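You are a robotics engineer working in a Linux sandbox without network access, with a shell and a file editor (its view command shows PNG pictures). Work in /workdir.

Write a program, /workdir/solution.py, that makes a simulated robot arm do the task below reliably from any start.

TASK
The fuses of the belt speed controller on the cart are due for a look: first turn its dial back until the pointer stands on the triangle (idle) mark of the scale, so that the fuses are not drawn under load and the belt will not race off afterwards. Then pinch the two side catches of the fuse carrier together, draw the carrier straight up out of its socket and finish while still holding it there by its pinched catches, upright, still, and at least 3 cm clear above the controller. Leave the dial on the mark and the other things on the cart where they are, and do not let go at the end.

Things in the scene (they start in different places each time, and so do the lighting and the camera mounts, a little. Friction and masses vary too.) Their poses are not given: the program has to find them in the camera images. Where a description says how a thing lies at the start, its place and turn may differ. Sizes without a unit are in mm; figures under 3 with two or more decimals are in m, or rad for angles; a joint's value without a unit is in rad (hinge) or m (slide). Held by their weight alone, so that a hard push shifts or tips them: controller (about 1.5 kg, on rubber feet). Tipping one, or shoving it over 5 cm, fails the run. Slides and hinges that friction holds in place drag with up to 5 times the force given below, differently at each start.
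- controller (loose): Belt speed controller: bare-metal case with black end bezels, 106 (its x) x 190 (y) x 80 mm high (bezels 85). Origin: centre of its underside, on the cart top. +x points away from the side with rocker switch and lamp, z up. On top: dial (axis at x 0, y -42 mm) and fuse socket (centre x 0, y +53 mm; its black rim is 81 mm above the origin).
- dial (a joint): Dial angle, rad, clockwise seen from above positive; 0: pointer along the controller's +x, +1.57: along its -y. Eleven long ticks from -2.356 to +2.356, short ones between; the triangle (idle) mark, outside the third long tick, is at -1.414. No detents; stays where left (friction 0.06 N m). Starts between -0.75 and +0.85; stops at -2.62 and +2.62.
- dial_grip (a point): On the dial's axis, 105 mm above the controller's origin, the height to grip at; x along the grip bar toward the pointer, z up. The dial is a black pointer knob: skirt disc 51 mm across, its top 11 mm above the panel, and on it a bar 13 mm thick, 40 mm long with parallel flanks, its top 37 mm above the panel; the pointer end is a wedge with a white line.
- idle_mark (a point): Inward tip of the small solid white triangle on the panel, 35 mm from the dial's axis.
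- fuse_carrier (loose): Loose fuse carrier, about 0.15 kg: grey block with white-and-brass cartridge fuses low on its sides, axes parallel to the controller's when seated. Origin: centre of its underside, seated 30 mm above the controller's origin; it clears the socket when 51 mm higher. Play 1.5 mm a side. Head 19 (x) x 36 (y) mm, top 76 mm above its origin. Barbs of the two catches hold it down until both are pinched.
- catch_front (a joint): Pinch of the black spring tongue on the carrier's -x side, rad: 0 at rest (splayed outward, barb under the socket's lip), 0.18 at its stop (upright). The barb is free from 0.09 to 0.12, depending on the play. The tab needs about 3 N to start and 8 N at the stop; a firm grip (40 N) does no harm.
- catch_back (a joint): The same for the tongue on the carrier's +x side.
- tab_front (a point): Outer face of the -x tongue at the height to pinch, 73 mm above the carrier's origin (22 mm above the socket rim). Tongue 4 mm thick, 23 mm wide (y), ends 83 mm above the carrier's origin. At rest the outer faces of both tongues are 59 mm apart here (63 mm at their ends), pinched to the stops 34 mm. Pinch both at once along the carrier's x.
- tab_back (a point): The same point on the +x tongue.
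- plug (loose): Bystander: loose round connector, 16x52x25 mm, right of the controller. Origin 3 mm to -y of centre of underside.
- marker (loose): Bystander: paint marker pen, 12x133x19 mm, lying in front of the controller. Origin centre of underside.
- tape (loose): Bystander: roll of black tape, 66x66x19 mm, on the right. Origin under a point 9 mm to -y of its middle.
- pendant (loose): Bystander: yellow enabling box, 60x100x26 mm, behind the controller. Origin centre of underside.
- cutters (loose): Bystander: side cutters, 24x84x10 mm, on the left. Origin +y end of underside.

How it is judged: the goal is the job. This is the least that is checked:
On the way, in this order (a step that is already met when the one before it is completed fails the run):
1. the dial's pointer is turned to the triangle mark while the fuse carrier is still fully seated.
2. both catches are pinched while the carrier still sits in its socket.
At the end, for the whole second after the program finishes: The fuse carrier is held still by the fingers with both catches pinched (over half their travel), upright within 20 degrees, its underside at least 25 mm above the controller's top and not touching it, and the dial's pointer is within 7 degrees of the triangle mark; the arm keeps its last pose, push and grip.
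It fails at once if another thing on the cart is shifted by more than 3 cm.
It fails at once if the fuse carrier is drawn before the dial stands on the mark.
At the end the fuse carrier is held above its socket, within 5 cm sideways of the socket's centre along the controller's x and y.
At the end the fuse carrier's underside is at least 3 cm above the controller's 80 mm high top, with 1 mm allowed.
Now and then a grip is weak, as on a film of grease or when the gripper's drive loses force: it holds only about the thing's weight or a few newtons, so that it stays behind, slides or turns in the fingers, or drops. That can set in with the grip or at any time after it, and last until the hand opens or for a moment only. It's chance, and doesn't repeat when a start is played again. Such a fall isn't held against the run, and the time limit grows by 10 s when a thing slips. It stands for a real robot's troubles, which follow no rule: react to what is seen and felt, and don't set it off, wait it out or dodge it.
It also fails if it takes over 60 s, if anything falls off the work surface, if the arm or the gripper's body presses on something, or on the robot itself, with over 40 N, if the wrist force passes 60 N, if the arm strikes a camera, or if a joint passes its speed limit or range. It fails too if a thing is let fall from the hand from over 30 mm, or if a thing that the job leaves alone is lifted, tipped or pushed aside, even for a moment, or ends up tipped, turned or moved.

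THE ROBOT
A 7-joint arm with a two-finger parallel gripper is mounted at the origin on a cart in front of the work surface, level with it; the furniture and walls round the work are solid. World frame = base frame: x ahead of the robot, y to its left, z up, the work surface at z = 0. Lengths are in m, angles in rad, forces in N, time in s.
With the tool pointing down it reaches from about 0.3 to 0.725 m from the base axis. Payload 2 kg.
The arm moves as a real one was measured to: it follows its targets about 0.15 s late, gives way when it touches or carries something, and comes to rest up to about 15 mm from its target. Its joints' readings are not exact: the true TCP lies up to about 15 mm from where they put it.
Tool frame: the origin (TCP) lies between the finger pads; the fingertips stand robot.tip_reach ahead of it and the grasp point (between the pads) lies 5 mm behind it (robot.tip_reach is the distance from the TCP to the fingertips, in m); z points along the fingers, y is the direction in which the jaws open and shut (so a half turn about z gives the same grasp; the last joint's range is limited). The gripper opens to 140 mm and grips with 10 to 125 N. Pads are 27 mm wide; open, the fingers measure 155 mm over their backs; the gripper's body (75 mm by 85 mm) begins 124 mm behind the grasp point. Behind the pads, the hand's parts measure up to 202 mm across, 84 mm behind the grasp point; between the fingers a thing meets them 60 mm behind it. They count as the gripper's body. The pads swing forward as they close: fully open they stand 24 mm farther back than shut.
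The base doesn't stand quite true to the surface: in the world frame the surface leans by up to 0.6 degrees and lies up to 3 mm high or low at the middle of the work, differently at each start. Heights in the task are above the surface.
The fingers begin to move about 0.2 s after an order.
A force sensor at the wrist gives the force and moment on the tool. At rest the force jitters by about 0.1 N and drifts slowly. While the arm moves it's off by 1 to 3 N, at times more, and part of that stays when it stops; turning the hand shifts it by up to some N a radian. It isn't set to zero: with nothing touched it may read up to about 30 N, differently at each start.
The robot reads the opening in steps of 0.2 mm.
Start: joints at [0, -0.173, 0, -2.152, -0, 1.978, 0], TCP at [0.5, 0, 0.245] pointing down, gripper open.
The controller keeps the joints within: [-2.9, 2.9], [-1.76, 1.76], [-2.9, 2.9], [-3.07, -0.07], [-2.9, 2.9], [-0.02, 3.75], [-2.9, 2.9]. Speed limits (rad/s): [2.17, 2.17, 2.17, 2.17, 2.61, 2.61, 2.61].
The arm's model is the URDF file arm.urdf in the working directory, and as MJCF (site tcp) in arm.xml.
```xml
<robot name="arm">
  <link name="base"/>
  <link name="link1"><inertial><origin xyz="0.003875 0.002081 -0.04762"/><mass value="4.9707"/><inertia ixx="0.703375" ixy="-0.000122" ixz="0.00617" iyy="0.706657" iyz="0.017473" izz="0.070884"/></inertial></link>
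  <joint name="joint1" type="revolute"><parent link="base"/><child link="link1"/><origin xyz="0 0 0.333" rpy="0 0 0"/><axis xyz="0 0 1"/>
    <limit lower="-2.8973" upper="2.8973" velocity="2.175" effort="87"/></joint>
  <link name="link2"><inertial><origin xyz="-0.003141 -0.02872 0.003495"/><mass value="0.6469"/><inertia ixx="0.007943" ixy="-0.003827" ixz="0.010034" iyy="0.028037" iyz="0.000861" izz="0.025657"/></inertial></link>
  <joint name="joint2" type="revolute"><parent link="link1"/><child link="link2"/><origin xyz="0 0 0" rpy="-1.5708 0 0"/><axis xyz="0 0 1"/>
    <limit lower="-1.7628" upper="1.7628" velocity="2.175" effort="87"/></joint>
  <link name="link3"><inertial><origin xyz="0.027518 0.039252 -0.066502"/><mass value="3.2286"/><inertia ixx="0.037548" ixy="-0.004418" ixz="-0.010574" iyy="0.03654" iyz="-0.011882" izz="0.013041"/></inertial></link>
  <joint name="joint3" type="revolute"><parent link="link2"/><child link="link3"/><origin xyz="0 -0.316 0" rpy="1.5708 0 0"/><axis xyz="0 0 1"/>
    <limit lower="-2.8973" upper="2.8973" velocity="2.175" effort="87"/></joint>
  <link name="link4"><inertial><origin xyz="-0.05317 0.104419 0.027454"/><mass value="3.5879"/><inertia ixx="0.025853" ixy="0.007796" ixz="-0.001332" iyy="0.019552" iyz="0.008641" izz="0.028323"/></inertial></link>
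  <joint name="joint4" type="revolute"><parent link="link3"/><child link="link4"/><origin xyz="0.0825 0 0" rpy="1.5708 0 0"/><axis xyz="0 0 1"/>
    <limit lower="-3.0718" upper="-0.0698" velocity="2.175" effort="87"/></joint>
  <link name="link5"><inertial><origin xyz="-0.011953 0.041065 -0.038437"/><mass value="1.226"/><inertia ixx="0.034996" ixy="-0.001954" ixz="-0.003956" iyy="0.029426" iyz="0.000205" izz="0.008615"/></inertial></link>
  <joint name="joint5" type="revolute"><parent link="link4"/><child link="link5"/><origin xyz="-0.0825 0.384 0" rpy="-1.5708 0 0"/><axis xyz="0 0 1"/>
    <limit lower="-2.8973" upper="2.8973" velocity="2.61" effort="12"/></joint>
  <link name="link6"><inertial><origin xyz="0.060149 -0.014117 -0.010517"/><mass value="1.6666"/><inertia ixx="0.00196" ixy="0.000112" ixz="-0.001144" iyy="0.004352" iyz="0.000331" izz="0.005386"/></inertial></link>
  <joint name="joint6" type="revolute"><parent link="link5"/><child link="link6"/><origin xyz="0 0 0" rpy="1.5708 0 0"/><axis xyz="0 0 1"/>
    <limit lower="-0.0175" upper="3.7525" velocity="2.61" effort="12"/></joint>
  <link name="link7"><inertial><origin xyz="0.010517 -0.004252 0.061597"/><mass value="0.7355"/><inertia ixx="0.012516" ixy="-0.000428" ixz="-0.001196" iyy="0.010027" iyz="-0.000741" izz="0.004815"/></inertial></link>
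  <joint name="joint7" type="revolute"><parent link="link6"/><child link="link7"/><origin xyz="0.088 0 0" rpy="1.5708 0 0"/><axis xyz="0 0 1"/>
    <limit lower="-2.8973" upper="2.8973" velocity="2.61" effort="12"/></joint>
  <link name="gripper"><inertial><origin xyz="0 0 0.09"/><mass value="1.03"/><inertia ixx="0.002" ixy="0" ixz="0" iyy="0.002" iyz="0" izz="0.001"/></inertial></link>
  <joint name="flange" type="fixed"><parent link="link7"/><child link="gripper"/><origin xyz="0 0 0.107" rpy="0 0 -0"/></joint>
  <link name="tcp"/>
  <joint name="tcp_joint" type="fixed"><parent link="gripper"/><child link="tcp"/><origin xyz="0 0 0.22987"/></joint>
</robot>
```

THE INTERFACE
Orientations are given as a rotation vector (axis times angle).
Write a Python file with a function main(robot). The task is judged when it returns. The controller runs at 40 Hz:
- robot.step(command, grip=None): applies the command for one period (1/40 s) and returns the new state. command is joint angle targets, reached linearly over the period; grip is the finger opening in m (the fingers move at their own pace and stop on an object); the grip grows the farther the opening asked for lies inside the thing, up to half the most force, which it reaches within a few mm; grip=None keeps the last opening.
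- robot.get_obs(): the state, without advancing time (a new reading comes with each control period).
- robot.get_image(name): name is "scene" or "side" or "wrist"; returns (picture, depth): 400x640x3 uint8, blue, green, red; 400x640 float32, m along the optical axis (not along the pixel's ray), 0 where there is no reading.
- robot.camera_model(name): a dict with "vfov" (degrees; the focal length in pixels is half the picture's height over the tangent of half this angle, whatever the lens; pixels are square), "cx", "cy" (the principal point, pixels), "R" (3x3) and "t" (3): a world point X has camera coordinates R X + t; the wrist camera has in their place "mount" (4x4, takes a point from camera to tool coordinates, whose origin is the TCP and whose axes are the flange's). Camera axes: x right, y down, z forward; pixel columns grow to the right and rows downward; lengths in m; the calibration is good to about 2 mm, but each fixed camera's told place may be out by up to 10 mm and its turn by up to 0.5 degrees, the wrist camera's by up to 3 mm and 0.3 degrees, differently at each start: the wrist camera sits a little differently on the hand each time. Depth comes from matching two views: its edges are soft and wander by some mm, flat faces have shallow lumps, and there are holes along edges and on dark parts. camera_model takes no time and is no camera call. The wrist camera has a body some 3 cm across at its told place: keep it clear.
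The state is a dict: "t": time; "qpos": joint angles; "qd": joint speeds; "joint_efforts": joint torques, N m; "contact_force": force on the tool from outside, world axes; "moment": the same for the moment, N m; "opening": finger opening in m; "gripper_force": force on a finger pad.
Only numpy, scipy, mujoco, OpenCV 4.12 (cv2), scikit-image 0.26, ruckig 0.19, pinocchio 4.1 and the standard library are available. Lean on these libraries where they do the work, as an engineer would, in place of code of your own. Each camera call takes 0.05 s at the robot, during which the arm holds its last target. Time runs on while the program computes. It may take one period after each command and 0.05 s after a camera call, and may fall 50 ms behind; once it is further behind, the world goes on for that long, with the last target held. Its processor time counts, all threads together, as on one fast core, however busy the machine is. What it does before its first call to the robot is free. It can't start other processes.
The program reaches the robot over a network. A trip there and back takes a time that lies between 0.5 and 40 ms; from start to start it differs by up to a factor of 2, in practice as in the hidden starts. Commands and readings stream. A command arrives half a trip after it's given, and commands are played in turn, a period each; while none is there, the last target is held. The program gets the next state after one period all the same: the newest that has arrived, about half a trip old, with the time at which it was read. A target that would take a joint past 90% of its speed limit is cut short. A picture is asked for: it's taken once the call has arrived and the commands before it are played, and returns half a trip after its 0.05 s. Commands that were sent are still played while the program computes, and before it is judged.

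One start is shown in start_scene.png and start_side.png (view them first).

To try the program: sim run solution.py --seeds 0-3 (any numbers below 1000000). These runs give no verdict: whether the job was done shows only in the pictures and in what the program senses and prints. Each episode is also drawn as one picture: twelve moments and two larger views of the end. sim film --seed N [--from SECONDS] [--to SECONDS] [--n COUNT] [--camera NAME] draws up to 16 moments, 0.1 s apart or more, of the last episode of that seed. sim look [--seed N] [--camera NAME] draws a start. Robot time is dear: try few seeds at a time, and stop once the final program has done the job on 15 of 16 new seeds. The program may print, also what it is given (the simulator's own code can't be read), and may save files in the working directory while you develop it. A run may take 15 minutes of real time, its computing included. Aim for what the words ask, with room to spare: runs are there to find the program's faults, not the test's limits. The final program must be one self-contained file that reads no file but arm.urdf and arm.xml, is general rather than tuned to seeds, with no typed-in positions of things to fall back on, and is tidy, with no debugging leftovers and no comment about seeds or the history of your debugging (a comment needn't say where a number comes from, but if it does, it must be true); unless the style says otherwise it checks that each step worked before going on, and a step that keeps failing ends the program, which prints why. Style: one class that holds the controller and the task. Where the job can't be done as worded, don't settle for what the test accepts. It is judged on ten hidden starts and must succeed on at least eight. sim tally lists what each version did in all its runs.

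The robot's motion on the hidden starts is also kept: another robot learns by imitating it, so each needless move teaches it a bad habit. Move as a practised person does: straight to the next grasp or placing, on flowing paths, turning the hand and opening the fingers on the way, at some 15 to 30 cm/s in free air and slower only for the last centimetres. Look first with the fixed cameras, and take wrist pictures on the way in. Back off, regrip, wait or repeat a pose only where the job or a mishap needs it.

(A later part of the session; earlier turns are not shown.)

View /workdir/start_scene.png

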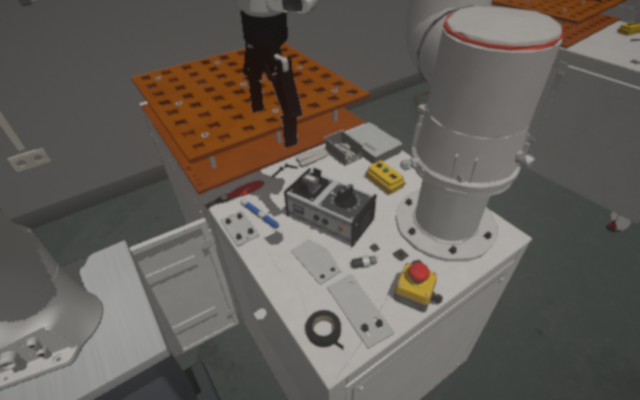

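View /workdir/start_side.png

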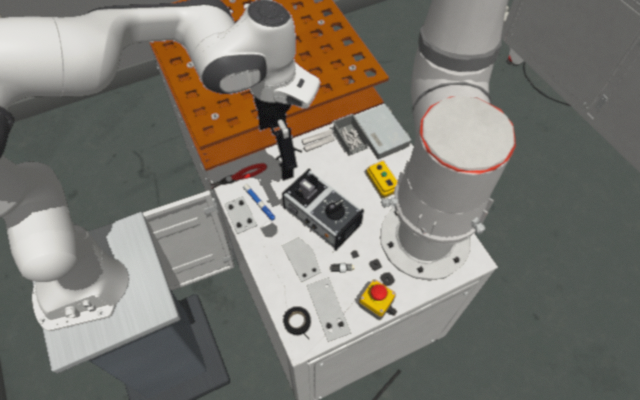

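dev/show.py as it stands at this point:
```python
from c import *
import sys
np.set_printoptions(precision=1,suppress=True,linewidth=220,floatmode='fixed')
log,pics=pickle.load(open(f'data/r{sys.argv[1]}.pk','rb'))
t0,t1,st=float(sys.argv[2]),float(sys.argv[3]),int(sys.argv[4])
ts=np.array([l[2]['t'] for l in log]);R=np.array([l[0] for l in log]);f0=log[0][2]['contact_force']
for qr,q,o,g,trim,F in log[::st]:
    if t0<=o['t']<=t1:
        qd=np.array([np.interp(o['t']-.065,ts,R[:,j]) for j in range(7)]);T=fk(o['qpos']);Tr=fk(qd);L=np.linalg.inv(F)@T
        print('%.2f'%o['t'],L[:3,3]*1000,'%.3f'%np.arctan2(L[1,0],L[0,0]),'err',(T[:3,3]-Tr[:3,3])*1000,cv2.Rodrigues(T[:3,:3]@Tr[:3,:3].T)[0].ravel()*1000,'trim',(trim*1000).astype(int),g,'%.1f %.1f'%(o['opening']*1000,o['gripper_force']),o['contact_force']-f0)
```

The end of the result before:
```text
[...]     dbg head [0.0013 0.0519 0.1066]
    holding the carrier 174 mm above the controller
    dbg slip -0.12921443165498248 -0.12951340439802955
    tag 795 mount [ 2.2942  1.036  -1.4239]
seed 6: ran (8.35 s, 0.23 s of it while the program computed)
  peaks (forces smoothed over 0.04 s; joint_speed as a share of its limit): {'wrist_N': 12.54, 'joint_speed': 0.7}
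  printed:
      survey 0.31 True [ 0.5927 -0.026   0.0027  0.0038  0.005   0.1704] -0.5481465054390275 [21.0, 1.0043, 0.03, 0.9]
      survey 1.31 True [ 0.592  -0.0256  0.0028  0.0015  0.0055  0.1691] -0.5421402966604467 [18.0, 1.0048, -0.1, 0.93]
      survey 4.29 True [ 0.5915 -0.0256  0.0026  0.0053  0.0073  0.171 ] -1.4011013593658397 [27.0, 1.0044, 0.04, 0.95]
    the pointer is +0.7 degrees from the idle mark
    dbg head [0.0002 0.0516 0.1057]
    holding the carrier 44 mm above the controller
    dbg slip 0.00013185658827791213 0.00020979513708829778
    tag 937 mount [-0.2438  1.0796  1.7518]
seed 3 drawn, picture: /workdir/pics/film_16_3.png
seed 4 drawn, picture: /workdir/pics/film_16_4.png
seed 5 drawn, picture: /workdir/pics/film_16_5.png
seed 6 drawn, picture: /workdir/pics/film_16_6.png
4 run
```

```bash
cd /workdir; python dev/show.py 795 5.8 15 2 | cut -c1-200; sim film --seed 5 --from 7 --to 13 --n 16 --camera wrist
```

View /workdir/pics/film_16_5.png

```text
5.83 [  4.0   9.9 148.7] 1.573 err [0.1 0.4 1.7] [ 1.5  2.2 10.7] trim [ 2 -1 -2  0  2  0 -4] 0.084 84.0 0.0 [-1.4 -2.4  1.7]
5.95 [  5.9  28.7 147.4] 1.593 err [-0.4  3.4  0.8] [ 1.4  1.5 14.8] trim [ 2 -1 -3 -1  1  0 -3] 0.084 84.0 0.0 [-2.2 -1.1  0.5]
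6.00 [  6.0  34.3 147.1] 1.602 err [-0.9  6.9  0.5] [ 1.4  1.0 20.3] trim [ 2 -1 -3 -1  1  1 -2] 0.084 84.0 0.0 [-1.0 -0.7 -0.3]
6.05 [  5.9  37.0 146.9] 1.606 err [-0.8  4.5  0.3] [ 1.2  0.5 16.3] trim [ 1 -1 -3  0  1  1 -1] 0.084 84.0 0.0 [-0.7 -1.7 -0.0]
6.10 [  5.7  37.9 146.6] 1.608 err [-0.6  0.8  0.3] [1.2 0.2 9.5] trim [ 0  0 -3  0  1  1  0] 0.084 84.0 0.0 [-1.2 -2.0  0.2]
6.15 [  5.3  38.2 145.7] 1.609 err [-0.5 -1.7  0.5] [ 1.7 -0.1  4.3] trim [ 0  0 -3  0  1  1  1] 0.084 84.0 0.0 [-0.8 -2.2  0.1]
6.20 [  4.7  38.3 144.2] 1.610 err [-0.6 -2.7  0.9] [ 2.5 -0.3  0.6] trim [ 1  0 -3  0  0  1  2] 0.084 84.0 0.0 [-1.5 -3.0  0.4]
6.25 [  4.2  38.8 142.0] 1.611 err [-0.8 -2.6  1.4] [ 3.3 -0.5 -1.9] trim [ 1  0 -3  0  0  1  3] 0.084 84.0 0.0 [-1.4 -3.0  0.5]
6.30 [  4.2  39.8 138.7] 1.613 err [-0.7 -1.8  1.8] [ 3.9 -0.7 -3.1] trim [ 2  0 -2  0  0  1  4] 0.084 84.0 0.0 [-2.1 -2.6  0.2]
6.35 [  4.5  41.1 134.6] 1.615 err [-0.4 -0.6  1.7] [ 4.2 -0.7 -2.6] trim [ 2  1 -2  0  0  1  4] 0.084 84.0 0.0 [-0.9 -2.9 -0.3]
6.40 [  4.9  42.4 129.8] 1.617 err [-0.1  0.7  1.4] [ 4.3 -0.5 -1.0] trim [ 3  1 -2  0 -1  1  5] 0.084 84.0 0.0 [-1.1 -2.3 -0.4]
6.45 [  5.3  43.4 124.9] 1.619 err [0.1 1.7 0.8] [ 4.2 -0.2  0.6] trim [ 3  1 -2  0 -2  2  5] 0.084 84.0 0.0 [-0.9 -2.5 -0.9]
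6.50 [  5.6  44.1 120.2] 1.620 err [0.2 2.2 0.2] [4.2 0.2 1.5] trim [ 2  1 -2  0 -3  2  5] 0.084 84.0 0.0 [-0.1 -2.8 -0.9]
6.55 [  5.8  44.3 116.1] 1.621 err [ 0.3  2.4 -0.4] [4.1 0.5 1.9] trim [ 2  1 -2  0 -3  2  6] 0.084 84.0 0.0 [-1.0 -2.6 -1.1]
6.60 [  5.8  44.3 112.9] 1.621 err [ 0.4  2.4 -0.9] [4.0 0.7 1.8] trim [ 2  1 -2  0 -4  2  6] 0.029 84.0 0.0 [-0.9 -2.2 -1.1]
6.65 [  5.9  44.2 110.7] 1.621 err [ 0.4  2.3 -1.2] [4.0 0.8 1.7] trim [ 1  0 -2  0 -5  2  6] 0.029 84.0 0.0 [-0.3 -2.2 -0.5]
6.70 [  5.9  44.2 109.6] 1.621 err [ 0.4  2.3 -1.3] [4.0 0.8 1.6] trim [ 1  0 -2  0 -5  2  7] 0.029 84.0 0.0 [-1.0 -2.2 -0.1]
6.75 [  5.8  44.1 109.3] 1.621 err [ 0.4  2.2 -1.2] [3.9 0.7 1.5] trim [ 1  0 -2  0 -6  2  7] 0.029 84.0 0.0 [-1.0 -2.8 -0.3]
6.80 [  5.9  44.0 109.3] 1.621 err [ 0.4  2.1 -1.2] [3.9 0.5 1.4] trim [ 0  0 -2  0 -7  1  7] 0.029 76.1 0.0 [-0.9 -2.6 -0.1]
6.85 [  5.9  43.9 109.3] 1.621 err [ 0.5  2.0 -1.2] [3.8 0.4 1.2] trim [ 0  0 -1  0 -7  1  8] 0.029 63.7 1.3 [-1.0 -2.4  2.5]
6.90 [  6.7  43.7 110.1] 1.620 err [ 1.3  1.8 -0.4] [ 3.8 -1.7  1.0] trim [ 0  0 -1 -1 -8  1  8] 0.029 51.4 5.3 [-2.2 -1.8  8.6]
6.95 [  8.1  43.5 111.9] 1.620 err [2.7 1.8 1.4] [ 3.7 -5.3  1.0] trim [ 0  0 -1 -1 -8  1  8] 0.029 39.0 7.4 [-2.3 -1.2  6.1]
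7.00 [  6.7  43.4 112.8] 1.620 err [1.4 1.5 2.3] [ 3.4 -2.5  0.7] trim [ 0  0 -1 -1 -8  1  8] 0.029 30.7 34.8 [-4.1 -2.4  1.8]
7.05 [  6.5  43.3 112.8] 1.620 err [1.2 1.4 2.3] [ 3.4 -2.4  0.6] trim [ 0  0 -1 -1 -8  1  8] 0.029 30.4 37.8 [-2.4 -2.0  4.2]
7.10 [  6.5  43.3 112.8] 1.620 err [1.2 1.4 2.3] [ 3.4 -2.4  0.6] trim [ 0  0 -1 -1 -8  1  8] 0.029 30.4 37.9 [-2.2 -1.9  4.4]
7.15 [  6.5  43.3 112.8] 1.620 err [1.2 1.4 2.3] [ 3.4 -2.4  0.6] trim [ 0  0 -1 -1 -8  2  9] 0.029 30.4 37.9 [-2.3 -1.8  4.6]
7.20 [  6.5  43.3 112.8] 1.620 err [1.2 1.4 2.1] [ 3.4 -2.4  0.6] trim [ 0  0 -1 -2 -9  2  9] 0.029 30.4 37.9 [-2.3 -1.8  4.7]
7.25 [  6.6  43.3 113.0] 1.620 err [1.3 1.4 1.6] [ 3.4 -2.7  0.6] trim [  0   0   0  -2 -10   2   9] 0.029 30.4 37.7 [-1.6 -2.2  0.8]
7.30 [  6.3  43.3 113.2] 1.620 err [1.0 1.4 0.3] [ 3.5 -2.1  0.7] trim [ -1   0   0  -2 -10   2  10] 0.029 30.4 37.7 [-0.9 -2.7 -1.7]
7.35 [  5.5  43.3 113.9] 1.620 err [ 0.2  1.3 -1.6] [3.5 0.0 0.7] trim [ -1   0   0  -2 -11   2  10] 0.029 30.4 37.7 [-1.0 -2.4 -2.2]
7.40 [  4.7  43.3 115.8] 1.620 err [-0.5  1.2 -3.4] [3.2 2.0 1.0] trim [ -1   0   0  -2 -12   2  10] 0.029 30.4 37.7 [-0.9 -3.7 -2.4]
7.45 [  4.4  43.2 119.5] 1.620 err [-0.7  1.0 -4.6] [2.8 2.7 1.6] trim [ -2   0   0  -2 -12   2  11] 0.029 30.4 37.7 [-0.9 -3.1 -2.7]
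7.50 [  4.4  43.0 124.9] 1.620 err [-0.6  0.7 -5.1] [2.2 2.5 2.1] trim [ -2  -1   0  -2 -13   1  11] 0.029 30.4 37.7 [ 0.3 -2.7 -2.3]
7.55 [  4.4  42.8 131.7] 1.619 err [-0.4  0.4 -5.1] [1.5 2.3 1.4] trim [ -2  -2   0  -1 -13   1  12] 0.029 30.4 37.7 [-2.2 -2.8 -1.7]
7.60 [  4.4  42.5 139.8] 1.617 err [-0.2  0.0 -4.5] [ 0.5  1.8 -0.1] trim [ -2  -2   0  -1 -13   1  12] 0.029 30.4 37.7 [-1.0 -2.8 -2.3]
7.65 [  4.4  42.2 148.6] 1.615 err [-0.1 -0.4 -3.7] [-0.5  0.9 -2.0] trim [ -3  -3   1  -1 -13   0  12] 0.029 30.4 37.7 [-0.7 -2.6 -1.8]
7.70 [  4.3  41.9 157.7] 1.613 err [ 0.1 -0.8 -2.8] [-1.4  0.1 -3.9] trim [ -3  -3   1   0 -13   0  12] 0.029 30.4 37.7 [-0.7 -3.3 -1.4]
7.75 [  4.1  41.7 166.8] 1.610 err [ 0.1 -1.2 -2.0] [-2.2 -0.6 -5.5] trim [ -3  -3   1   0 -13   0  11] 0.029 30.4 37.7 [-1.0 -1.9 -1.8]
7.80 [  3.9  41.5 175.4] 1.609 err [ 0.0 -1.5 -1.2] [-2.8 -1.2 -6.8] trim [ -3  -3   2   0 -13   0  10] 0.029 30.4 37.7 [-0.5 -2.3 -0.1]
7.85 [  3.7  41.4 183.2] 1.607 err [-0.1 -1.7 -0.6] [-3.1 -1.5 -7.6] trim [ -3  -3   2   0 -13   0  10] 0.029 30.4 37.7 [-0.9 -3.4 -1.2]
7.90 [  3.5  41.3 190.2] 1.607 err [-0.2 -1.9 -0.2] [-3.3 -1.6 -8.1] trim [ -3  -3   2   0 -12   0   9] 0.029 30.4 37.7 [ 0.2 -2.0 -0.6]
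7.95 [  3.3  41.3 196.0] 1.606 err [-0.2 -2.0  0.1] [-3.3 -1.7 -8.2] trim [ -3  -3   2   0 -12   0   8] 0.029 30.4 37.7 [-0.5 -2.3 -0.8]
8.00 [  3.1  41.3 200.6] 1.606 err [-0.3 -2.1  0.4] [-3.2 -1.5 -8.1] trim [ -3  -3   3   0 -11   0   7] 0.029 30.4 37.7 [-0.4 -2.2 -1.1]
8.05 [  3.1  41.4 204.0] 1.606 err [-0.3 -2.1  0.5] [-3.2 -1.4 -8.0] trim [ -3  -2   3   0 -11  -1   6] 0.029 30.4 37.7 [-0.1 -2.1 -0.8]
8.10 [  3.1  41.5 206.3] 1.606 err [-0.2 -2.0  0.6] [-3.2 -1.1 -7.8] trim [ -3  -2   3   1 -10  -1   5] 0.029 30.4 37.7 [-1.1 -2.4 -0.6]
8.15 [  3.2  41.6 207.5] 1.606 err [-0.2 -1.9  0.7] [-3.2 -0.9 -7.6] trim [ -3  -2   3   1 -10  -1   4] 0.029 30.4 37.7 [-1.0 -2.7 -0.8]
8.20 [  3.2  41.8 208.0] 1.606 err [-0.1 -1.7  0.7] [-3.2 -0.7 -7.2] trim [ -4  -2   4   1 -10  -1   3] 0.029 30.4 37.7 [-1.1 -2.3 -1.2]
8.25 [  3.2  42.0 208.0] 1.607 err [-0.1 -1.5  0.7] [-3.2 -0.6 -6.9] trim [-4 -1  4  1 -9 -1  2] 0.029 30.4 37.7 [-1.0 -2.1 -1.5]
8.37 [  3.2  42.5 208.0] 1.607 err [-0.2 -1.1  0.7] [-3.2 -0.4 -6.2] trim [-4 -1  4  1 -9 -1  1] 0.029 30.4 37.7 [-0.9 -2.3 -1.4]
8.42 [  3.2  42.6 208.0] 1.607 err [-0.2 -1.0  0.7] [-3.2 -0.4 -6.1] trim [-4 -1  4  1 -9 -1  1] 0.029 30.4 37.7 [-1.0 -2.3 -1.6]
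8.47 [  3.2  42.6 208.0] 1.608 err [-0.2 -0.9  0.7] [-3.2 -0.3 -6.0] trim [-4 -1  4  1 -9 -1  1] 0.029 30.4 37.7 [-1.0 -2.3 -1.4]
8.52 [  3.2  42.6 208.0] 1.608 err [-0.2 -0.9  0.7] [-3.2 -0.3 -6.0] trim [-4 -1  4  1 -9 -1  1] 0.029 30.4 37.7 [-1.0 -2.3 -1.5]
8.57 [  3.2  42.6 208.0] 1.608 err [-0.2 -0.9  0.7] [-3.2 -0.3 -6.0] trim [-4 -1  4  1 -9 -1  1] 0.029 30.4 37.7 [-0.9 -2.5 -1.4]
8.62 [  3.2  42.6 208.0] 1.608 err [-0.2 -0.9  0.7] [-3.2 -0.3 -6.0] trim [-4 -1  4  1 -9 -1  1] 0.029 30.4 37.7 [-0.9 -2.3 -1.5]
8.72 [  3.2  42.6 208.0] 1.608 err [-0.2 -0.9  0.7] [-3.2 -0.3 -6.0] trim [-4 -1  4  1 -9  0  1] 0.029 30.4 37.7 [-0.8 -2.4 -1.6]
8.78 [  3.2  42.6 208.0] 1.608 err [-0.2 -0.9  0.7] [-3.2 -0.3 -6.0] trim [-4 -1  4  1 -8  0  0] 0.029 30.4 37.7 [-0.8 -2.4 -1.4]
8.82 [  3.2  42.6 208.0] 1.608 err [-0.2 -0.9  0.8] [-3.2 -0.3 -6.0] trim [-4 -1  5  1 -8  0  0] 0.029 30.4 37.7 [-1.0 -2.4 -1.4]
8.88 [  3.1  42.6 207.8] 1.608 err [-0.4 -0.9  1.3] [-3.3  0.0 -6.1] trim [-5 -1  5  1 -8  0 -1] 0.029 30.4 37.7 [-0.6 -2.3 -0.4]
8.93 [  2.6  42.7 206.8] 1.608 err [-0.8 -1.0  1.9] [-3.3  0.8 -6.1] trim [-5 -1  5  1 -7  0 -2] 0.029 30.4 37.7 [-0.9 -2.3  0.0]
8.97 [  2.5  42.7 204.3] 1.608 err [-1.0 -1.0  2.1] [-3.3  0.8 -6.1] trim [-5  0  6  1 -7  0 -3] 0.029 30.4 37.7 [-1.2 -2.8 -0.0]
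9.03 [  2.7  42.8 200.2] 1.608 err [-0.9 -1.0  2.0] [-3.3  0.8 -6.1] trim [-5  0  6  1 -6  0 -4] 0.029 30.4 37.7 [-1.7 -2.1  0.2]
9.07 [  3.0  42.8 194.4] 1.608 err [-0.6 -1.0  1.5] [-3.4  1.1 -6.0] trim [-6  0  6  1 -6  0 -4] 0.029 30.4 37.7 [-1.3 -2.8  0.4]
9.12 [  3.4  42.9 186.9] 1.609 err [-0.3 -0.9  1.0] [-3.4  1.4 -5.9] trim [-6  0  6  1 -6  0 -5] 0.029 30.4 37.7 [-1.9 -1.2  0.5]
9.18 [  3.9  43.0 178.1] 1.610 err [ 0.0 -0.9  0.5] [-3.5  1.8 -5.8] trim [-6  0  7  0 -5  1 -6] 0.029 30.4 37.7 [-1.5 -2.2  0.8]
9.22 [  4.3  43.1 168.1] 1.610 err [ 0.4 -0.9  0.1] [-3.5  2.1 -5.7] trim [-7  0  7  0 -5  1 -7] 0.029 30.4 37.7 [-0.9 -2.2 -1.7]
9.28 [  4.7  43.3 157.1] 1.611 err [ 0.6 -0.9 -0.1] [-3.6  2.3 -5.6] trim [-7  0  7  0 -4  1 -8] 0.029 30.4 37.7 [-1.1 -3.0 -0.8]
9.32 [  5.0  43.5 145.1] 1.612 err [ 0.8 -0.9 -0.1] [-3.7  2.4 -5.5] trim [-7  0  7  0 -4  1 -9] 0.029 30.4 37.7 [ 0.2 -0.8  0.2]
9.38 [  5.3  43.7 132.4] 1.613 err [ 0.9 -0.9  0.0] [-3.8  2.3 -5.3] trim [ -7   0   8   0  -3   1 -10] 0.029 30.4 37.7 [-0.4 -0.9 -1.1]
9.43 [  5.5  43.9 119.2] 1.614 err [ 0.9 -0.9  0.2] [-3.9  2.2 -5.1] trim [ -8   0   8   0  -3   1 -11] 0.029 30.4 37.7 [-2.1 -1.3 -2.1]
9.47 [  6.3  43.9 109.5] 1.615 err [ 1.6 -1.0  4.4] [-4.3  1.1 -4.6] trim [ -8   0   8  -1  -2   1 -12] 0.029 30.4 43.5 [-19.5  -3.8  68.5]
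9.53 [  6.7  43.9 109.5] 1.617 err [ 1.8 -1.4 18.4] [-4.8 -0.3 -3.5] trim [ -8   0   9  -2  -2   1 -13] 0.029 30.4 40.8 [-10.7  -3.5  36.2]
9.57 [  6.6  44.0 110.1] 1.619 err [ 1.6 -1.6 29.8] [-5.3 -2.1 -2.1] trim [ -9   0   9  -3  -1   2 -14] 0.084 30.4 39.9 [-5.8 -3.7 19.8]
9.62 [  6.3  44.0 110.1] 1.620 err [ 1.3 -1.7 33.6] [-5.4 -4.8 -1.0] trim [ -9   1   9  -4   0   4 -14] 0.084 30.4 39.8 [-4.3 -3.3 18.9]
9.68 [  6.0  44.1 109.4] 1.621 err [ 1.0 -1.7 32.9] [-5.3 -6.6 -0.2] trim [ -9   2   9  -6   0   5 -14] 0.084 30.4 41.0 [-8.0 -3.0 38.4]
9.72 [  5.9  44.1 109.4] 1.621 err [ 0.9 -1.7 32.9] [-5.3 -6.6  0.1] trim [ -9   4  10  -7   0   6 -15] 0.084 30.4 40.9 [-6.7 -3.1 36.8]
9.78 [  5.8  44.1 108.2] 1.622 err [ 0.8 -1.7 31.6] [-5.3 -7.0  0.5] trim [ -9   5  10  -8   0   7 -15] 0.084 38.5 6.3 [-0.2 -4.0 17.0]
9.82 [  5.7  44.3 102.0] 1.623 err [ 0.7 -1.5 25.5] [-5.0 -9.0  1.9] trim [-10   6  10  -9   1   9 -15] 0.084 50.7 4.8 [-1.1 -3.1 12.3]
9.88 [ 8.2 44.6 97.4] 1.624 err [ 3.1 -0.7 20.9] [ -4.1 -15.7   2.9] trim [-10   7  10 -10   2  10 -15] 0.084 63.2 2.3 [ 0.8 -2.7 11.5]
9.93 [12.0 45.0 96.3] 1.625 err [ 6.8  0.1 19.1] [ -3.2 -25.9   4.0] trim [-10   9  11 -11   2  11 -15] 0.084 75.6 4.5 [ 9.5 -1.0 10.3]
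9.97 [12.8 45.2 95.2] 1.625 err [ 7.6  0.6 15.4] [ -2.8 -27.1   4.7] trim [-10   9  11 -11   3  11 -15] 0.084 83.5 4.6 [ 6.5 -1.7  8.4]
10.03 [12.3 45.3 95.3] 1.626 err [ 7.1  0.8 10.2] [ -2.6 -25.4   5.3] trim [-11  10  11 -11   3  11 -15] 0.084 84.0 1.9 [ 3.6 -2.4  4.3]
10.07 [ 8.8 45.6 95.3] 1.626 err [3.7 1.1 2.1] [ -2.5 -15.2   6.0] trim [-11  11  11 -11   4  11 -15] 0.084 84.0 0.0 [-1.0 -2.5 -0.3]
10.12 [ 3.6 45.8 95.9] 1.627 err [-1.5  1.1 -7.1] [-2.3 -0.2  6.7] trim [-11  11  11 -11   4  10 -15] 0.084 84.0 0.0 [-1.6 -1.6 -1.5]
10.18 [ 0.5 45.4 99.5] 1.627 err [ -4.4   0.7 -14.4] [-2.1  9.6  7.5] trim [-12  10  11 -10   4  10 -15] 0.084 84.0 0.0 [-2.3 -1.9 -1.2]
10.28 [  0.2  44.4 115.4] 1.629 err [ -3.9  -1.2 -14.0] [-2.1 14.5  8.0] trim [-12  10  11  -9   5  10 -14] 0.084 84.0 0.0 [-1.5 -3.8 -0.7]
10.33 [  0.9  43.4 123.2] 1.629 err [ -3.0  -2.0 -10.0] [-2.2 13.4  7.9] trim [-12   9  11  -8   5   9 -13] 0.084 84.0 0.0 [-1.1 -2.4  2.4]
10.38 [  1.2  42.7 128.9] 1.628 err [ -2.6  -2.3 -11.1] [-2.2 12.9  8.1] trim [-11   8  11  -8   6   9 -12] 0.084 84.0 0.0 [-1.4 -2.7  1.2]
10.43 [  1.5  42.3 132.3] 1.628 err [ -2.5  -2.3 -11.3] [-2.4 12.3  8.4] trim [-11   6  11  -7   6   8 -11] 0.084 84.0 0.0 [-1.6 -1.7  1.6]
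10.48 [  2.0  41.9 133.4] 1.628 err [ -2.3  -2.1 -10.4] [-2.7 11.3  8.7] trim [-10   5  11  -7   6   7 -10] 0.084 84.0 0.0 [ 0.3 -2.4  1.1]
10.53 [  2.0  41.9 132.8] 1.627 err [-2.7 -1.6 -8.9] [-2.2 11.6  8.5] trim [-10   4  10  -6   7   6  -9] 0.084 84.0 0.0 [-1.3 -2.3  0.3]
10.58 [  2.8  42.1 131.4] 1.626 err [-2.4 -0.8 -7.1] [-0.4 10.4  7.8] trim [-10   3  10  -6   7   6  -8] 0.084 84.0 0.0 [-0.7 -2.7  0.6]
10.63 [  3.7  42.5 129.3] 1.625 err [-1.9 -0.0 -5.4] [1.6 8.3 6.9] trim [-9  2 10 -6  7  6 -7] 0.084 84.0 0.0 [-0.5 -2.1  0.5]
10.68 [  4.2  42.9 126.4] 1.624 err [-1.6  0.6 -4.1] [3.2 6.6 5.9] trim [-9  1 10 -6  7  6 -5] 0.084 84.0 0.0 [-1.5 -2.0 -0.1]
10.73 [  4.4  43.3 123.1] 1.624 err [-1.5  0.9 -3.2] [4.2 5.3 5.0] trim [-9  1 10 -5  6  6 -4] 0.084 84.0 0.0 [-0.5 -1.9  0.5]
10.78 [  4.5  43.4 119.6] 1.623 err [-1.5  1.0 -2.6] [4.8 4.3 4.5] trim [-9  0 10 -5  6  6 -3] 0.084 84.0 0.0 [-0.3 -2.1 -0.2]
10.83 [  4.6  43.5 116.3] 1.623 err [-1.4  1.0 -2.2] [5.0 3.4 4.1] trim [-8  0  9 -5  5  6 -2] 0.084 84.0 0.0 [-1.0 -2.2 -0.7]
10.88 [  4.7  43.5 113.5] 1.623 err [-1.4  0.9 -2.1] [5.0 2.7 4.0] trim [-8  0  9 -5  4  5 -1] 0.029 84.0 0.0 [-1.3 -2.9 -0.4]
10.93 [  4.8  43.5 111.4] 1.623 err [-1.3  0.9 -2.0] [4.9 2.1 3.9] trim [-8  0  9 -4  4  5  0] 0.029 84.0 0.0 [-1.4 -2.3 -0.5]
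10.98 [  4.9  43.4 110.1] 1.623 err [-1.2  0.8 -2.0] [4.9 1.6 3.9] trim [-8  0  9 -4  3  5  0] 0.029 84.0 0.0 [-1.1 -2.3 -0.2]
11.03 [  5.0  43.4 109.6] 1.623 err [-1.1  0.8 -2.0] [4.9 1.2 3.9] trim [-7  0  9 -3  2  4  1] 0.029 84.0 0.0 [-1.2 -2.3 -0.0]
11.08 [  5.2  43.4 109.6] 1.623 err [-0.9  0.8 -1.9] [4.9 0.7 3.9] trim [-7  0  8 -2  2  4  2] 0.029 81.6 0.0 [-0.7 -2.3  0.3]
11.13 [  5.3  43.4 109.7] 1.623 err [-0.7  0.8 -1.8] [4.9 0.2 3.9] trim [-7  0  8 -2  1  3  3] 0.029 69.9 0.0 [-0.9 -2.4 -0.2]
11.18 [  5.5  43.4 109.8] 1.623 err [-0.5  0.8 -1.7] [ 4.9 -0.3  3.9] trim [-6  0  8 -1  0  3  4] 0.029 57.6 4.5 [-2.3 -2.2  7.3]
11.23 [  7.4  43.2 111.6] 1.623 err [1.3 0.9 0.1] [ 4.8 -4.7  4.0] trim [-6  0  8 -1  0  2  4] 0.029 45.2 5.6 [-2.0 -2.1  6.3]
11.28 [  7.7  43.3 112.9] 1.623 err [1.6 1.0 1.4] [ 4.8 -5.0  4.1] trim [-6  0  8 -1  0  2  4] 0.029 32.9 16.4 [-15.6  -3.2  21.6]
11.33 [  6.2  43.3 113.3] 1.623 err [0.1 0.8 1.8] [ 4.9 -1.9  3.9] trim [-6  0  8 -1  0  2  4] 0.029 30.4 37.1 [-2.1 -2.9  3.1]
11.38 [  6.2  43.3 113.2] 1.623 err [0.1 0.9 1.7] [ 4.9 -1.8  3.9] trim [-6  0  8 -1  0  2  4] 0.029 30.4 37.5 [-2.0 -2.7  5.4]
11.43 [  6.2  43.3 113.2] 1.623 err [0.1 0.8 1.7] [ 4.9 -1.8  3.9] trim [-6  0  8 -1  0  3  5] 0.029 30.4 37.5 [-2.4 -2.9  5.6]
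11.48 [  6.2  43.3 113.2] 1.623 err [0.1 0.9 1.7] [ 4.9 -1.8  3.9] trim [-6  0  7 -1 -1  3  6] 0.029 30.4 37.5 [-2.3 -2.8  5.3]
11.53 [  6.2  43.3 113.3] 1.623 err [0.1 0.9 1.4] [ 4.9 -1.9  3.9] trim [-5  1  7 -1 -1  3  7] 0.029 30.4 37.4 [-2.2 -2.9  3.9]
11.58 [  6.2  43.3 113.5] 1.623 err [0.1 0.9 0.6] [ 4.9 -2.0  4.0] trim [-5  1  7 -1 -2  3  8] 0.029 30.4 37.2 [-0.6 -2.5 -1.3]
11.63 [  5.8  43.4 113.9] 1.623 err [-0.2  0.9 -1.1] [ 5.0 -1.0  4.1] trim [-5  1  7  0 -3  2  9] 0.029 30.4 37.2 [-0.7 -2.1 -1.9]
11.68 [  5.3  43.5 115.3] 1.623 err [-0.6  0.9 -2.8] [5.1 0.7 4.2] trim [-4  1  6  0 -4  2 10] 0.029 30.4 37.2 [-0.9 -3.0 -2.1]
11.73 [  5.1  43.5 118.1] 1.623 err [-0.7  0.9 -4.2] [5.2 1.8 4.4] trim [-4  1  6  0 -4  2 11] 0.029 30.4 37.2 [-1.4 -2.5 -3.2]
11.78 [  5.2  43.5 122.7] 1.623 err [-0.5  0.9 -5.0] [5.3 2.2 4.6] trim [-4  0  6  0 -5  1 12] 0.029 30.4 37.2 [-1.8 -2.8 -2.7]
11.83 [  5.4  43.5 128.8] 1.622 err [-0.1  1.0 -5.2] [5.4 2.1 4.0] trim [-3  0  6  0 -6  1 13] 0.029 30.4 37.2 [-1.0 -3.2 -1.6]
11.88 [  5.7  43.5 136.2] 1.620 err [ 0.3  1.0 -4.8] [5.6 1.5 2.1] trim [-3  0  5  0 -6  1 14] 0.029 30.4 37.2 [-0.7 -3.5 -1.4]
11.93 [  5.8  43.6 144.5] 1.617 err [ 0.7  1.0 -4.2] [ 5.8  0.7 -0.3] trim [-3  0  5  1 -7  0 15] 0.029 30.4 37.2 [-0.2 -3.1 -1.3]
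11.98 [  5.8  43.6 153.4] 1.614 err [ 0.9  1.0 -3.3] [ 6.0 -0.0 -3.0] trim [-2 -1  5  1 -8  0 16] 0.029 30.4 37.2 [-0.4 -2.3 -2.3]
12.03 [  5.7  43.7 162.4] 1.611 err [ 0.9  1.1 -2.5] [ 6.1 -0.7 -5.5] trim [-2 -2  5  1 -9  0 16] 0.029 30.4 37.2 [-1.0 -2.8  0.0]
12.08 [  5.4  43.8 171.1] 1.608 err [ 0.9  1.1 -1.7] [ 6.3 -1.2 -7.6] trim [ -2  -2   5   1 -10   0  15] 0.029 30.4 37.2 [-0.7 -1.3 -1.7]
12.13 [  5.1  43.9 179.2] 1.606 err [ 0.7  1.2 -1.0] [ 6.5 -1.5 -9.2] trim [ -1  -2   4   1 -11   0  15] 0.029 30.4 37.2 [ 0.3 -1.8  0.2]
12.18 [  4.7  44.1 186.5] 1.605 err [ 0.6  1.2 -0.4] [  6.6  -1.7 -10.2] trim [ -1  -2   4   1 -11   0  14] 0.029 30.4 37.2 [-0.5 -3.5  0.6]
12.23 [  4.4  44.2 192.9] 1.604 err [ 0.4  1.3 -0.0] [  6.4  -1.8 -10.7] trim [ -1  -2   4   1 -12   0  13] 0.029 30.4 37.2 [-0.8 -2.5  0.8]
12.28 [  4.2  44.2 198.1] 1.603 err [0.3 1.2 0.3] [  5.8  -1.7 -10.6] trim [  0  -2   4   1 -13   0  13] 0.029 30.4 37.2 [-0.5 -2.1 -1.0]
12.33 [  4.0  44.1 202.1] 1.604 err [0.2 1.1 0.5] [  4.8  -1.6 -10.2] trim [  0  -2   3   1 -14   0  12] 0.029 30.4 37.2 [-1.8 -1.8  0.1]
12.38 [  3.8  43.9 204.9] 1.604 err [0.1 0.9 0.7] [ 3.8 -1.4 -9.5] trim [  0  -2   3   1 -14  -1  11] 0.029 30.4 37.2 [-0.5 -2.7 -0.0]
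12.43 [  3.7  43.8 206.6] 1.605 err [0.1 0.7 0.8] [ 2.8 -1.2 -8.7] trim [  0  -2   3   1 -15  -1  10] 0.029 30.4 37.2 [-1.0 -2.5 -0.7]
12.48 [  3.7  43.6 207.4] 1.605 err [0.1 0.6 0.8] [ 1.8 -1.0 -8.1] trim [  0  -2   3   1 -15   0   9] 0.029 30.4 37.2 [-0.8 -2.3 -1.1]
12.53 [  3.7  43.5 207.6] 1.606 err [0.1 0.4 0.8] [ 1.0 -0.8 -7.5] trim [  0  -2   2   1 -15   0   8] 0.029 30.4 37.2 [-1.0 -2.6 -1.3]
12.64 [  3.5  43.2 207.6] 1.607 err [-0.0  0.2  0.8] [-0.3 -0.5 -6.8] trim [  0  -2   2   1 -15   0   7] 0.029 30.4 37.2 [-1.0 -2.6 -1.6]
12.69 [  3.5  43.2 207.6] 1.607 err [-0.0  0.1  0.8] [-0.6 -0.4 -6.6] trim [  0  -2   2   1 -15   0   7] 0.029 30.4 37.2 [-1.1 -2.5 -1.3]
12.74 [  3.5  43.1 207.5] 1.607 err [-0.0  0.0  0.8] [-0.8 -0.4 -6.5] trim [  0  -2   2   1 -15   0   7] 0.029 30.4 37.2 [-1.0 -2.3 -1.4]
12.79 [  3.5  43.1 207.5] 1.607 err [-0.1  0.0  0.8] [-1.0 -0.3 -6.4] trim [  0  -2   2   1 -15   0   7] 0.029 30.4 37.2 [-1.1 -2.5 -1.3]
12.84 [  3.5  43.1 207.5] 1.607 err [-0.1 -0.0  0.7] [-1.0 -0.3 -6.4] trim [  0  -2   2   1 -15   0   7] 0.029 30.4 37.2 [-1.1 -2.4 -1.4]
12.89 [  3.5  43.1 207.5] 1.607 err [-0.1 -0.0  0.8] [-1.1 -0.3 -6.3] trim [  0  -2   2   1 -15   0   7] 0.029 30.4 37.2 [-1.0 -2.4 -1.3]
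picture: /workdir/pics/part_0_5.png
```

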